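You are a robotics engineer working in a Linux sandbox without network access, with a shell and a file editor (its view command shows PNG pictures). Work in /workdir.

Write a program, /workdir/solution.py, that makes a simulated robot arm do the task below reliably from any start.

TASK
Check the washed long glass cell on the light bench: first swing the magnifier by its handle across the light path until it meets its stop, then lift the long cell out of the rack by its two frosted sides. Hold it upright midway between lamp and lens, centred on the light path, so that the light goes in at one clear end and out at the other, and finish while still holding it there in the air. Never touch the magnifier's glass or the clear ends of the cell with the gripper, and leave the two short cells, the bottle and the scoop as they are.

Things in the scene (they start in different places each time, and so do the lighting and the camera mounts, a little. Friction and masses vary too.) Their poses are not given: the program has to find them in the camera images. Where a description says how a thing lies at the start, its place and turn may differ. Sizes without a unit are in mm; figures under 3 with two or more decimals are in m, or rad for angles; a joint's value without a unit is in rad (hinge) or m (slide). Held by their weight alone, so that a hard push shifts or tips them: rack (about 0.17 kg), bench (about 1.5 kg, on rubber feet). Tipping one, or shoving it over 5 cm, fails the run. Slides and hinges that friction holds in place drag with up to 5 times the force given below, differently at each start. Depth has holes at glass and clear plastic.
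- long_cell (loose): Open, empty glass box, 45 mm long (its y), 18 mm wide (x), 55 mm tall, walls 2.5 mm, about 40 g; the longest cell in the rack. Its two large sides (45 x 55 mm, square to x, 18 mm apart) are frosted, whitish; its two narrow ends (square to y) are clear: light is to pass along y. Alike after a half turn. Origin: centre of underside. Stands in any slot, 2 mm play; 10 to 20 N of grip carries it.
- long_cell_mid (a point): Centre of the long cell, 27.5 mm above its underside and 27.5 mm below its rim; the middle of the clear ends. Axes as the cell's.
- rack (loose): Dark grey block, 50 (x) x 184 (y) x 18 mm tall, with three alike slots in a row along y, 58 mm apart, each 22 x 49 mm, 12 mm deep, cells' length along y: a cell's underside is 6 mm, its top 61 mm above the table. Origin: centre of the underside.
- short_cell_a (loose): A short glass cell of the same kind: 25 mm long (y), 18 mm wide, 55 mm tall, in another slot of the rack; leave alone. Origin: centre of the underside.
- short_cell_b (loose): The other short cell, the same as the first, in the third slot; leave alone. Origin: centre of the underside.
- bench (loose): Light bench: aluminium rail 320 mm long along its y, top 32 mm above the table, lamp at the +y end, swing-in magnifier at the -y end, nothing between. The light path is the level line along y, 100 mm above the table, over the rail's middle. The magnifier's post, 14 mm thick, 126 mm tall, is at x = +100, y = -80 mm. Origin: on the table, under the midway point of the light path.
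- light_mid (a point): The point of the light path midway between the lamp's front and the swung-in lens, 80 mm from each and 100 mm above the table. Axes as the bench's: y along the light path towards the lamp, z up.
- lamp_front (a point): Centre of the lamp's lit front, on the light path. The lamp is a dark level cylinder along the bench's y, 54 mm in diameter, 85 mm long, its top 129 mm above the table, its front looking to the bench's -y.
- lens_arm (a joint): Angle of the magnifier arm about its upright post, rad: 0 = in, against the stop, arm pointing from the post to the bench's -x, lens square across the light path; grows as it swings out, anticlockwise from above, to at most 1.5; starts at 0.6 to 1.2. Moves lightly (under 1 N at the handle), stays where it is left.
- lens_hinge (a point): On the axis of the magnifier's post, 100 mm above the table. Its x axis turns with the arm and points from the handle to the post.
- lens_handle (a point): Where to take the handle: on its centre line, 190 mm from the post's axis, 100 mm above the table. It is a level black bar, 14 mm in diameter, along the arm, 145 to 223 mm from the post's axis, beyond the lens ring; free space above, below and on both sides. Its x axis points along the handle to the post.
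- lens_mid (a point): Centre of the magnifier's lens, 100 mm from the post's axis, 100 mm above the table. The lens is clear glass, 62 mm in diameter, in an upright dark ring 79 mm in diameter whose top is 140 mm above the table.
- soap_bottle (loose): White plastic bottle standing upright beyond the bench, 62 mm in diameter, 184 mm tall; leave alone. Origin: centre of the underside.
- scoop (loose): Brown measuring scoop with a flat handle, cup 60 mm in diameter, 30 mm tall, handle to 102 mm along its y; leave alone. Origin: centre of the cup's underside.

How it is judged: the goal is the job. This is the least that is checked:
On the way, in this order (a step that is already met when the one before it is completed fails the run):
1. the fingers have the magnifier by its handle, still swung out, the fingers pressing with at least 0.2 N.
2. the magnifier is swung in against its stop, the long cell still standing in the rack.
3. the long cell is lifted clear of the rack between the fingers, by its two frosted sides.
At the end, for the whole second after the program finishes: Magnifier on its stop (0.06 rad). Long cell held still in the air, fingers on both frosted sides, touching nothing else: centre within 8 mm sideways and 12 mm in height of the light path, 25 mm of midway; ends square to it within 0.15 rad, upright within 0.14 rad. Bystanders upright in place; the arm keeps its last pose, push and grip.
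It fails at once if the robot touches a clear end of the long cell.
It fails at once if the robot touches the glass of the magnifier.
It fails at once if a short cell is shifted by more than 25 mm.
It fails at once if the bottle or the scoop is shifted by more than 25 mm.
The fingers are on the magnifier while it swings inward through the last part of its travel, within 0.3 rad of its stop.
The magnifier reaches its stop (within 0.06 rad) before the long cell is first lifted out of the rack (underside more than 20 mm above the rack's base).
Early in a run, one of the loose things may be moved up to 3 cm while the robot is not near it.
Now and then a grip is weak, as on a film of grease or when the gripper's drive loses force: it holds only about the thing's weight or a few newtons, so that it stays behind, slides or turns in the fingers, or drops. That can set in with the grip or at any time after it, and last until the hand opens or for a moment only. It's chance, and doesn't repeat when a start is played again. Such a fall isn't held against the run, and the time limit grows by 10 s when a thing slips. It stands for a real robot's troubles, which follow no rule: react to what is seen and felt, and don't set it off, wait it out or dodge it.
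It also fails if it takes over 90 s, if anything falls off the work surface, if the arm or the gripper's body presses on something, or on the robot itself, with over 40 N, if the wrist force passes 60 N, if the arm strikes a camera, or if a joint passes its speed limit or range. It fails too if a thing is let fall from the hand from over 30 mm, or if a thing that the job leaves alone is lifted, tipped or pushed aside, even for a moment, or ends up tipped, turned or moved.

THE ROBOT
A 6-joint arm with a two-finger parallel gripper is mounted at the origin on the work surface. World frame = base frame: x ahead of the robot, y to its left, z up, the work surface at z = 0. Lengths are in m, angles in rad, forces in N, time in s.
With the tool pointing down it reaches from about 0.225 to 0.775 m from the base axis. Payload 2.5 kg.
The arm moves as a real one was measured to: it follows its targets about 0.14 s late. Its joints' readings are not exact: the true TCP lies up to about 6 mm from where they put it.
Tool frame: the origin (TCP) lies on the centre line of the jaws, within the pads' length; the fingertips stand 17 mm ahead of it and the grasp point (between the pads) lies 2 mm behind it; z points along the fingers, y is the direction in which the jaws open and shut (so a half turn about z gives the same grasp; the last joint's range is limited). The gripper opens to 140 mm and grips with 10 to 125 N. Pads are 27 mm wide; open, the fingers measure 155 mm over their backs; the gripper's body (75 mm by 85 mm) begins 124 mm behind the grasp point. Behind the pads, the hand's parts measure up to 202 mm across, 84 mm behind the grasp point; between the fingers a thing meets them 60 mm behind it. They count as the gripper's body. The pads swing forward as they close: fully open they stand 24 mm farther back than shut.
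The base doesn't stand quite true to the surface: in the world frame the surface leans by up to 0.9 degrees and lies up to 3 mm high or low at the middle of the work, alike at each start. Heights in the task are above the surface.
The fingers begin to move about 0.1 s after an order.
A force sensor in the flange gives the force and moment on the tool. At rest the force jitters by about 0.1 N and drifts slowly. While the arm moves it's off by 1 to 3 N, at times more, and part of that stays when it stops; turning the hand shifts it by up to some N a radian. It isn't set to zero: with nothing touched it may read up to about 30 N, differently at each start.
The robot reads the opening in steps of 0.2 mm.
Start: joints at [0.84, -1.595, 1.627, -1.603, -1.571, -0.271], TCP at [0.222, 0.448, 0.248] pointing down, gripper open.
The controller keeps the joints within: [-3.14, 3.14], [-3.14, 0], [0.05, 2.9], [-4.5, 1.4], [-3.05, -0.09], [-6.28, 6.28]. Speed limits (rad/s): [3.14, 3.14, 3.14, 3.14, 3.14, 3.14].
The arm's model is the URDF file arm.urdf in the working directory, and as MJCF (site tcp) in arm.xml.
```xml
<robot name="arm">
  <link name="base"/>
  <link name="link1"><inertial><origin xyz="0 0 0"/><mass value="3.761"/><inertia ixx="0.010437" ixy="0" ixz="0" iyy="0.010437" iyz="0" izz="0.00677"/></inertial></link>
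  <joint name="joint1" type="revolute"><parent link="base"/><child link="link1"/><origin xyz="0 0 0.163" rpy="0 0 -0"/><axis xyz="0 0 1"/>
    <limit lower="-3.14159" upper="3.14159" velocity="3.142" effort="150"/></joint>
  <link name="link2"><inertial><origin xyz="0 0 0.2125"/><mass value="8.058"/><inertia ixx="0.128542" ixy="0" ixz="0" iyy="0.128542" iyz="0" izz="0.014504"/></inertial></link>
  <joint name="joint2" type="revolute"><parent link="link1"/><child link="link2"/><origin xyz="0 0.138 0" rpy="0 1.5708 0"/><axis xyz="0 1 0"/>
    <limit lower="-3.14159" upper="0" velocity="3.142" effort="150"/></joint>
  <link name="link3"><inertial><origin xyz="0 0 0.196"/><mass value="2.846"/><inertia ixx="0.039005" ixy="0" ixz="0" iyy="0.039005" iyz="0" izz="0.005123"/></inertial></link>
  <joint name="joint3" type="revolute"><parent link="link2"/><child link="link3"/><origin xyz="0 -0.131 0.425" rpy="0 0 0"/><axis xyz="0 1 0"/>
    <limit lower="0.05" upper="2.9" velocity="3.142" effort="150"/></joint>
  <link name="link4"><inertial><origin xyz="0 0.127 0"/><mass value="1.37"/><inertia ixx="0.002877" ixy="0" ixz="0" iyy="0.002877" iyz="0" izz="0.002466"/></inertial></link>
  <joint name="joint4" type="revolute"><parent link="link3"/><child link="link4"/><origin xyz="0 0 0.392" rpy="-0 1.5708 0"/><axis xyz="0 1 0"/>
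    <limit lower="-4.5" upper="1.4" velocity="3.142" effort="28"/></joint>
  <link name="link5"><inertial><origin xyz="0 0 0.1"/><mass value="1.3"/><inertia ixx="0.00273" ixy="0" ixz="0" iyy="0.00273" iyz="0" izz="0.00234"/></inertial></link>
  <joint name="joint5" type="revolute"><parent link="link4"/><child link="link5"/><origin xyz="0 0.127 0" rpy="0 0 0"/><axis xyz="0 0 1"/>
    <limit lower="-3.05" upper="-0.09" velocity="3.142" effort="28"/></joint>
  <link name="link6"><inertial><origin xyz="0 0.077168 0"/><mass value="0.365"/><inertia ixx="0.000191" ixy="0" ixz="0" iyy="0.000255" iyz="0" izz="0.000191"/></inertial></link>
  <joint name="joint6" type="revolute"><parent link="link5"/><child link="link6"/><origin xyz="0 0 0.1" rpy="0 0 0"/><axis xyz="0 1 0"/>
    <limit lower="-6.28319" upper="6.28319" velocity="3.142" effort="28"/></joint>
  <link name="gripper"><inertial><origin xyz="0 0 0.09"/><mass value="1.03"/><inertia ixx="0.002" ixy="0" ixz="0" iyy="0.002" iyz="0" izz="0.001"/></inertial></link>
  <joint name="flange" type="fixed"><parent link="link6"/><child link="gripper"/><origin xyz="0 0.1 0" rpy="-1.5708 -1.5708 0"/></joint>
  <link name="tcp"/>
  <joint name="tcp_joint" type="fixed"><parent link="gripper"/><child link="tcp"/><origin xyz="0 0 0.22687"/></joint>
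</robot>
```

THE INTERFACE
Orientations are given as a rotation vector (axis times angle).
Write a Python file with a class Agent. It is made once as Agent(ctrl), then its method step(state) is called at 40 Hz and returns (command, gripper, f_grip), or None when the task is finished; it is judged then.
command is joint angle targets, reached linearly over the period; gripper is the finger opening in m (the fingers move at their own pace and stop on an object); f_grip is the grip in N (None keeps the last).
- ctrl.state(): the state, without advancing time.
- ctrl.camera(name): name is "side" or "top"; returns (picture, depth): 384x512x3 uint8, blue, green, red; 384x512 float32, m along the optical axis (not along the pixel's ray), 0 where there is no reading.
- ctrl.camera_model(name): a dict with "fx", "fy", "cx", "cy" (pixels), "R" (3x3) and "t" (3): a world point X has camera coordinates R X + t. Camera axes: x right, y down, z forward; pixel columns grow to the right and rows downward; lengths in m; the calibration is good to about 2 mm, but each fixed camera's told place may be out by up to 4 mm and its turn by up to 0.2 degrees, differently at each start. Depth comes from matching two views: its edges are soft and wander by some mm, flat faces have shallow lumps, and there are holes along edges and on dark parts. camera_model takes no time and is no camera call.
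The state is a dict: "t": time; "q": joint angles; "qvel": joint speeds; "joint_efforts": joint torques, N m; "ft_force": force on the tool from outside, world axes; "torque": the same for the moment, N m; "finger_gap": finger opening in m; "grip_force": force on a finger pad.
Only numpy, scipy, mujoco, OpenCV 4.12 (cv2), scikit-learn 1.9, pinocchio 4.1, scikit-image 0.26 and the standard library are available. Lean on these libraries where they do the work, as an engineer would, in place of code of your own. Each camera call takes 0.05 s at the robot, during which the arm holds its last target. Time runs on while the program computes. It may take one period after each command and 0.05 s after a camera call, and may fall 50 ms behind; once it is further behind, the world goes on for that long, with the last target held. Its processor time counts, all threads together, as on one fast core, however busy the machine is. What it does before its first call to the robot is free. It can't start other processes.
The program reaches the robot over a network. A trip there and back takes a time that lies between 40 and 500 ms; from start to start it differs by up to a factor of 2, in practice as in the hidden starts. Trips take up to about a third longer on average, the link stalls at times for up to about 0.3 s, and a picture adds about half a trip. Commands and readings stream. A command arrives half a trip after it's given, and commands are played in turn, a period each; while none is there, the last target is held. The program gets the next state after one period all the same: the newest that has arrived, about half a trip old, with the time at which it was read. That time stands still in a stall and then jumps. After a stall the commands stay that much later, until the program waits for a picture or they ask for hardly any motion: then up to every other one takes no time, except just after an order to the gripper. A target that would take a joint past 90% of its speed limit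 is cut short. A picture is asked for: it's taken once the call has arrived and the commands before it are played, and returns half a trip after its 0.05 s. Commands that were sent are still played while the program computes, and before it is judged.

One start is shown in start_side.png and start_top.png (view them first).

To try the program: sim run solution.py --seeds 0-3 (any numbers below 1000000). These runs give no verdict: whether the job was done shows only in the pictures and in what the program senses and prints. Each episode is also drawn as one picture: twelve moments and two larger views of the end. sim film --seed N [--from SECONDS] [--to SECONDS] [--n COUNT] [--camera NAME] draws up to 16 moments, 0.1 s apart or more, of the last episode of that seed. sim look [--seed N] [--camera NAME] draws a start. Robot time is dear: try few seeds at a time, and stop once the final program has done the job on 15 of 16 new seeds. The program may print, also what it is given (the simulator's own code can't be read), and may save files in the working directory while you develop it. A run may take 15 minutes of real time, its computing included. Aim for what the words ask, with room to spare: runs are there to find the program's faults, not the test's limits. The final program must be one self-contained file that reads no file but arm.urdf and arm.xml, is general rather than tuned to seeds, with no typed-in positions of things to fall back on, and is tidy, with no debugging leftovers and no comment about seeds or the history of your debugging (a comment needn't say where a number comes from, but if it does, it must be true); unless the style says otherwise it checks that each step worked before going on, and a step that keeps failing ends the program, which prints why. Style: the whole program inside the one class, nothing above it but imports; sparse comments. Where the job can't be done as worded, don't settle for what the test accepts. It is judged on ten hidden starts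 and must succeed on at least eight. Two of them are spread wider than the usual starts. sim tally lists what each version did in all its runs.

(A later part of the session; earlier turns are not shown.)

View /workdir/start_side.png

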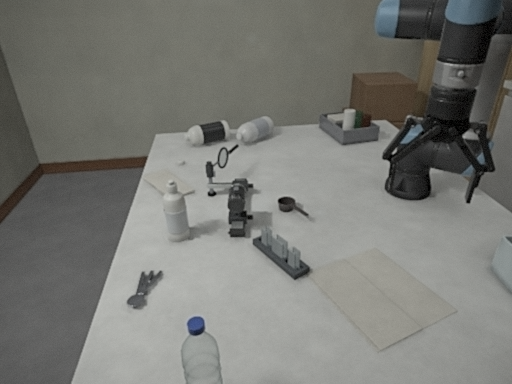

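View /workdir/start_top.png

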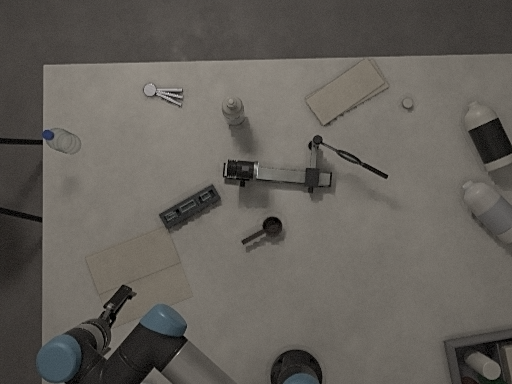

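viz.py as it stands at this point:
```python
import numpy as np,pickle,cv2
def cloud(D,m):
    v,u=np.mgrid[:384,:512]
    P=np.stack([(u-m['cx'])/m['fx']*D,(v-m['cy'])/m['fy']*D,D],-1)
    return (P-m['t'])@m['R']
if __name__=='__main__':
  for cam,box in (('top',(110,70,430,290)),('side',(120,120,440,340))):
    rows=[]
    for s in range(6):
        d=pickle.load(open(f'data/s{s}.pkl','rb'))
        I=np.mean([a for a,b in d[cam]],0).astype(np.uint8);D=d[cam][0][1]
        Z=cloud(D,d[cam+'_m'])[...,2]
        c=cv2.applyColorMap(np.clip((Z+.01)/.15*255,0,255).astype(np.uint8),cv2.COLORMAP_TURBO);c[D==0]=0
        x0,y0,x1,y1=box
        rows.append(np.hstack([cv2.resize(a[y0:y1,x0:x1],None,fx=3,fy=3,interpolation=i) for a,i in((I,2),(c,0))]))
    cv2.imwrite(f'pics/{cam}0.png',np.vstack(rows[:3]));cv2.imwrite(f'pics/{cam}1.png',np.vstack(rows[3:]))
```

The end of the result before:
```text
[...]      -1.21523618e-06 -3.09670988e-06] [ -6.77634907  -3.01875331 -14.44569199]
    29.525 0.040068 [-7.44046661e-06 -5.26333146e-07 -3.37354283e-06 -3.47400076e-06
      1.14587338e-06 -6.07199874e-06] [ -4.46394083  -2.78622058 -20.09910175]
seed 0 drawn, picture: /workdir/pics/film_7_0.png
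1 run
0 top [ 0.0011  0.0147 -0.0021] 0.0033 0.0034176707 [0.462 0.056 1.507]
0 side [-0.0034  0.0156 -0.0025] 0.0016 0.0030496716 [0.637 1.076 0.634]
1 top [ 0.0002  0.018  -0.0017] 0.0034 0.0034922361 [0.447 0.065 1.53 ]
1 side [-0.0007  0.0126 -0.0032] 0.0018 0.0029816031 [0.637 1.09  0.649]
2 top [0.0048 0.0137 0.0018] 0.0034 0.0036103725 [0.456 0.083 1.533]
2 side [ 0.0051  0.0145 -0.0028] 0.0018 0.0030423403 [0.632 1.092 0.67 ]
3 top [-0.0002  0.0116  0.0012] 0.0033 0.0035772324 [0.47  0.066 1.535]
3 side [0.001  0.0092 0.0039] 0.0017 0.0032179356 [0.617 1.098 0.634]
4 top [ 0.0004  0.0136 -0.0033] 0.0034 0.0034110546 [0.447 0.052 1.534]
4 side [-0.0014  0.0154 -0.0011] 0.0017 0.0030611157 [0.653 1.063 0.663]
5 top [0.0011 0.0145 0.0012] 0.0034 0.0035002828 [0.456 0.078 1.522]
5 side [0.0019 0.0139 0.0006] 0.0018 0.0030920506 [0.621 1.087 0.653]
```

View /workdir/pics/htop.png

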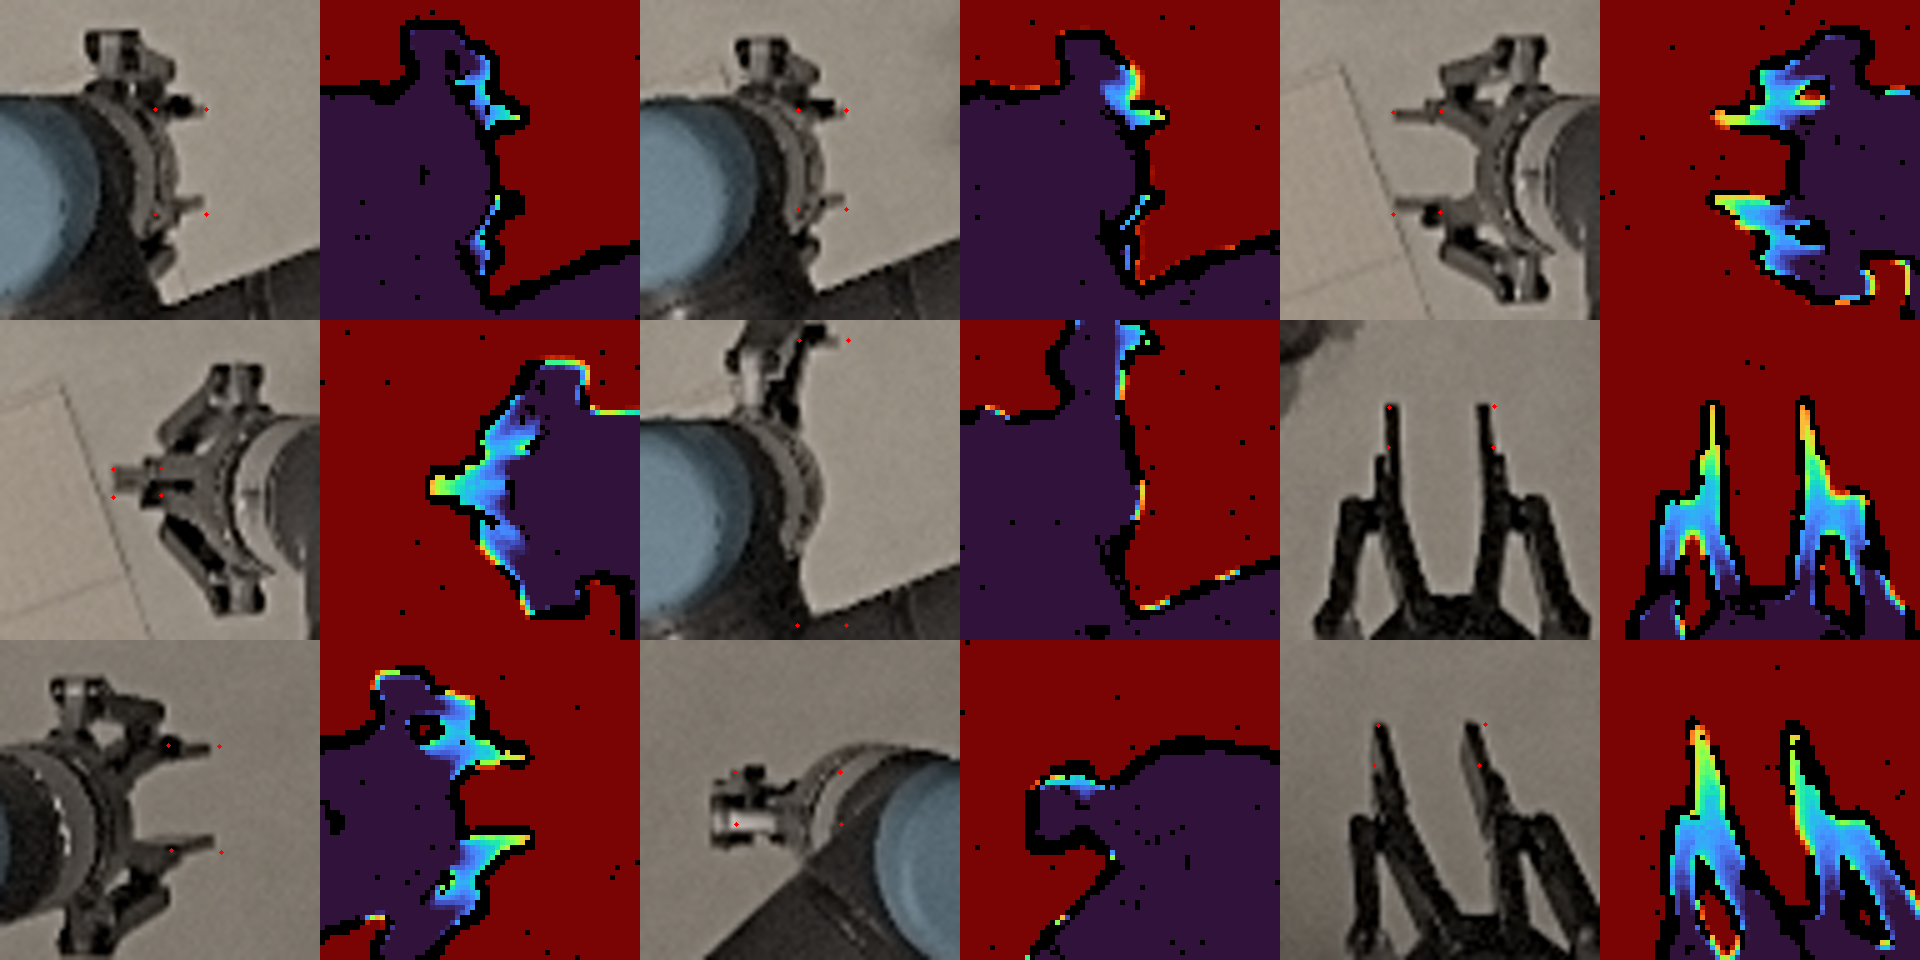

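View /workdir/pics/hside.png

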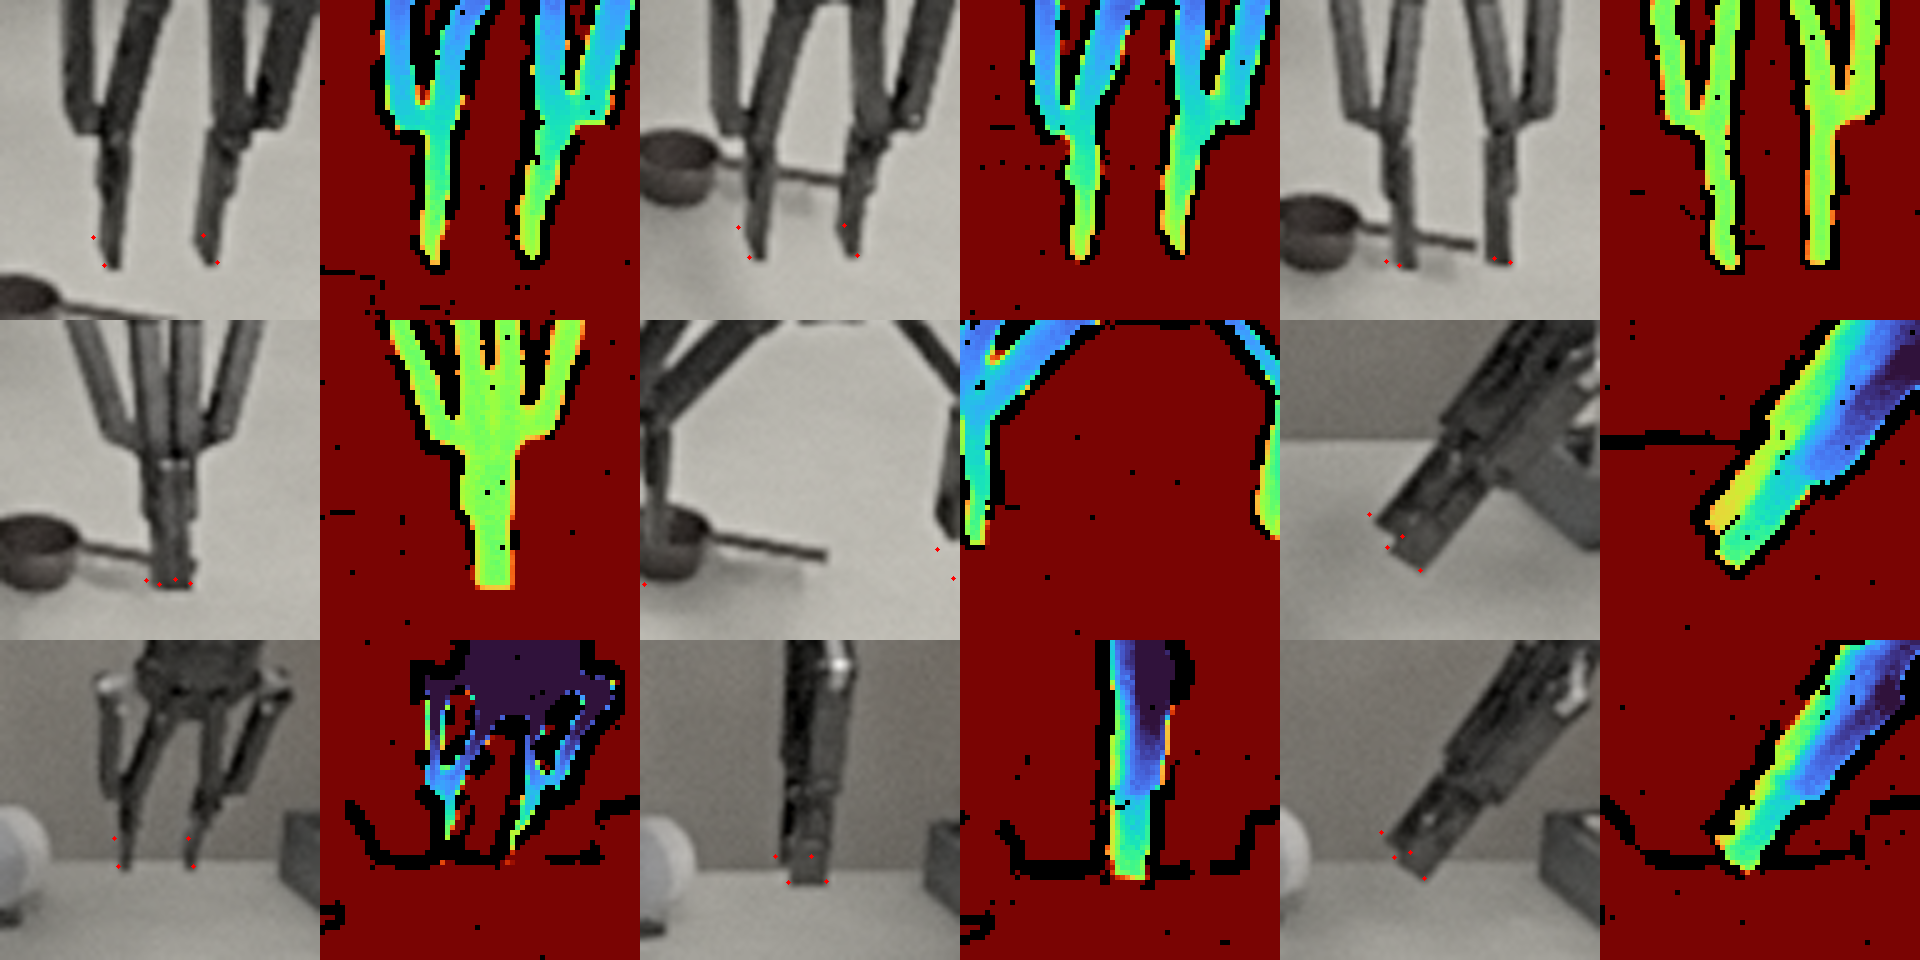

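```bash
cd /workdir; cat > p1.py <<'E'
import numpy as np,cv2,pickle,time
from scipy import ndimage,optimize
from scipy.spatial.transform import Rotation
from viz import cloud
def proj(v,P):
    c=P@v['R'].T+v['t']; return c[...,:2]/c[...,2:]*[v['fx'],v['fy']]+[v['cx'],v['cy']]
def mk(d,cam):
    m=dict(d[cam+'_m']);I,D=d[cam][0];P=cloud(D,m).reshape(-1,3);P=P[(abs(P[:,2])<.02)&(P[:,0]>.2)&(P[:,0]<.75)&(abs(P[:,1])<.45)]
    A=np.c_[P[:,:2],np.ones(len(P))];c=optimize.least_squares(lambda c:A[::9]@c-P[::9,2],[0,0,0],loss='cauchy',f_scale=.003).x
    T=Rotation.from_rotvec([c[1],-c[0],0]).as_matrix()
    m['t']=m['t']+m['R']@[0,0,c[2]];m['R']=m['R']@T
    m['I']=np.mean([a for a,b in d[cam]],0);m['h']=cloud(D,m)[...,2];m['h'][D==0]=np.nan;m['hole']=D==0
    return m
def locate(v,layers,span):
    c=.004;xs=np.arange(.1,.9,c);ys=np.arange(-.6,.6,c)
    G=np.stack(np.meshgrid(xs,ys,indexing='ij'),-1);maps=[]
    for ev,z,_ in layers:
        uv=proj(v,np.dstack([G,np.full(G.shape[:2],z)])).astype('f4');maps.append(cv2.remap(ev.astype('f4'),uv,None,1))
    k=np.arange(-50,51)*c;X,Y=np.meshgrid(k,k,indexing='ij');best=(-9,)
    for a in np.arange(0,span,.07):
        x=X*np.cos(a)+Y*np.sin(a);y=-X*np.sin(a)+Y*np.cos(a);S=0
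        for M,(_,_,rs) in zip(maps,layers):
            K=np.zeros(X.shape,'f4')
            for cx,cy,w,l,g in rs:
                b=(abs(x-cx)<w/2)&(abs(y-cy)<l/2);K+=g*b/b.sum()
            S=S+cv2.filter2D(M,-1,K,borderType=0)
        i=np.unravel_index(S.argmax(),S.shape)
        if S[i]>best[0]:best=(S[i],*G[i],a)
    return np.array(best)
def rect(v,p,z,im,sc=.0006):
    y,x=np.meshgrid(np.arange(.18,-.18,-sc),np.arange(.13,-.05,-sc));a=p[2]
    P=np.dstack([p[0]+x*np.cos(a)-y*np.sin(a),p[1]+x*np.sin(a)+y*np.cos(a),x*0+z])
    return cv2.remap(im.astype('f4'),proj(v,P).astype('f4'),None,2)
if __name__=='__main__':
  rows=[]
  for s in range(6):
    v=mk(pickle.load(open(f'data/s{s}.pkl','rb')),'top');h=v['h'];t=time.time()
    b=locate(v,[((h>.018)&(h<.07),.032,[(0,-.04,.036,.22,1),(.04,0,.02,.1,-.3),(-.04,0,.02,.1,-.3)]),((h>.09)&(h<.15),.12,[(0,.1225,.054,.085,1),(.1,-.08,.02,.02,.5),(0,.03,.054,.08,-.5)])],2*np.pi)
    g=v['I'].mean(2);dark=g<.75*np.median(g[abs(h)<.01])
    r=locate(v,[(dark&(h>.009)&(h<.03)|v['hole'],.018,[(0,0,.05,.184,2),(0,0,.075,.21,-1.5)]),(v['hole'],.04,[(0,0,.018,.16,1),(0,0,.05,.184,-1)])],np.pi)
    print(s,b.round(3),r.round(3),time.time()-t)
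    ims=[np.clip(rect(v,b[1:],z,v['I'])*1.7,0,255).astype('u1') for z in(.1,.05,.126)]
    for im in ims:
        for k in range(0,600,50):cv2.line(im,(k*2//3*3//2,0),(k,8),(0,0,255))
        cv2.drawMarker(im,(300,217),(0,0,255));cv2.drawMarker(im,(433,50),(0,0,255),markerSize=6)
    rows.append(np.hstack(ims))
  cv2.imwrite('pics/a.png',np.vstack(rows))
E
python p1.py
```

View /workdir/pics/a.png

```text
0 [ 2.097  0.584 -0.112  5.95 ] [1.332 0.536 0.32  0.07 ] 0.7587070465087891
1 [ 2.089  0.56  -0.004  0.07 ] [1.374 0.516 0.444 2.8  ] 0.7443070411682129
2 [ 2.03   0.584 -0.088  5.95 ] [1.458 0.54  0.44  2.94 ] 0.7533717155456543
3 [ 1.898  0.464 -0.048  6.23 ] [1.357 0.532 0.38  2.73 ] 0.746382474899292
4 [ 2.047  0.572 -0.116  5.95 ] [1.286 0.572 0.256 2.8  ] 0.7432405948638916
5 [ 2.073  0.528 -0.1    6.02 ] [1.305 0.404 0.292 0.   ] 0.7491059303283691
```

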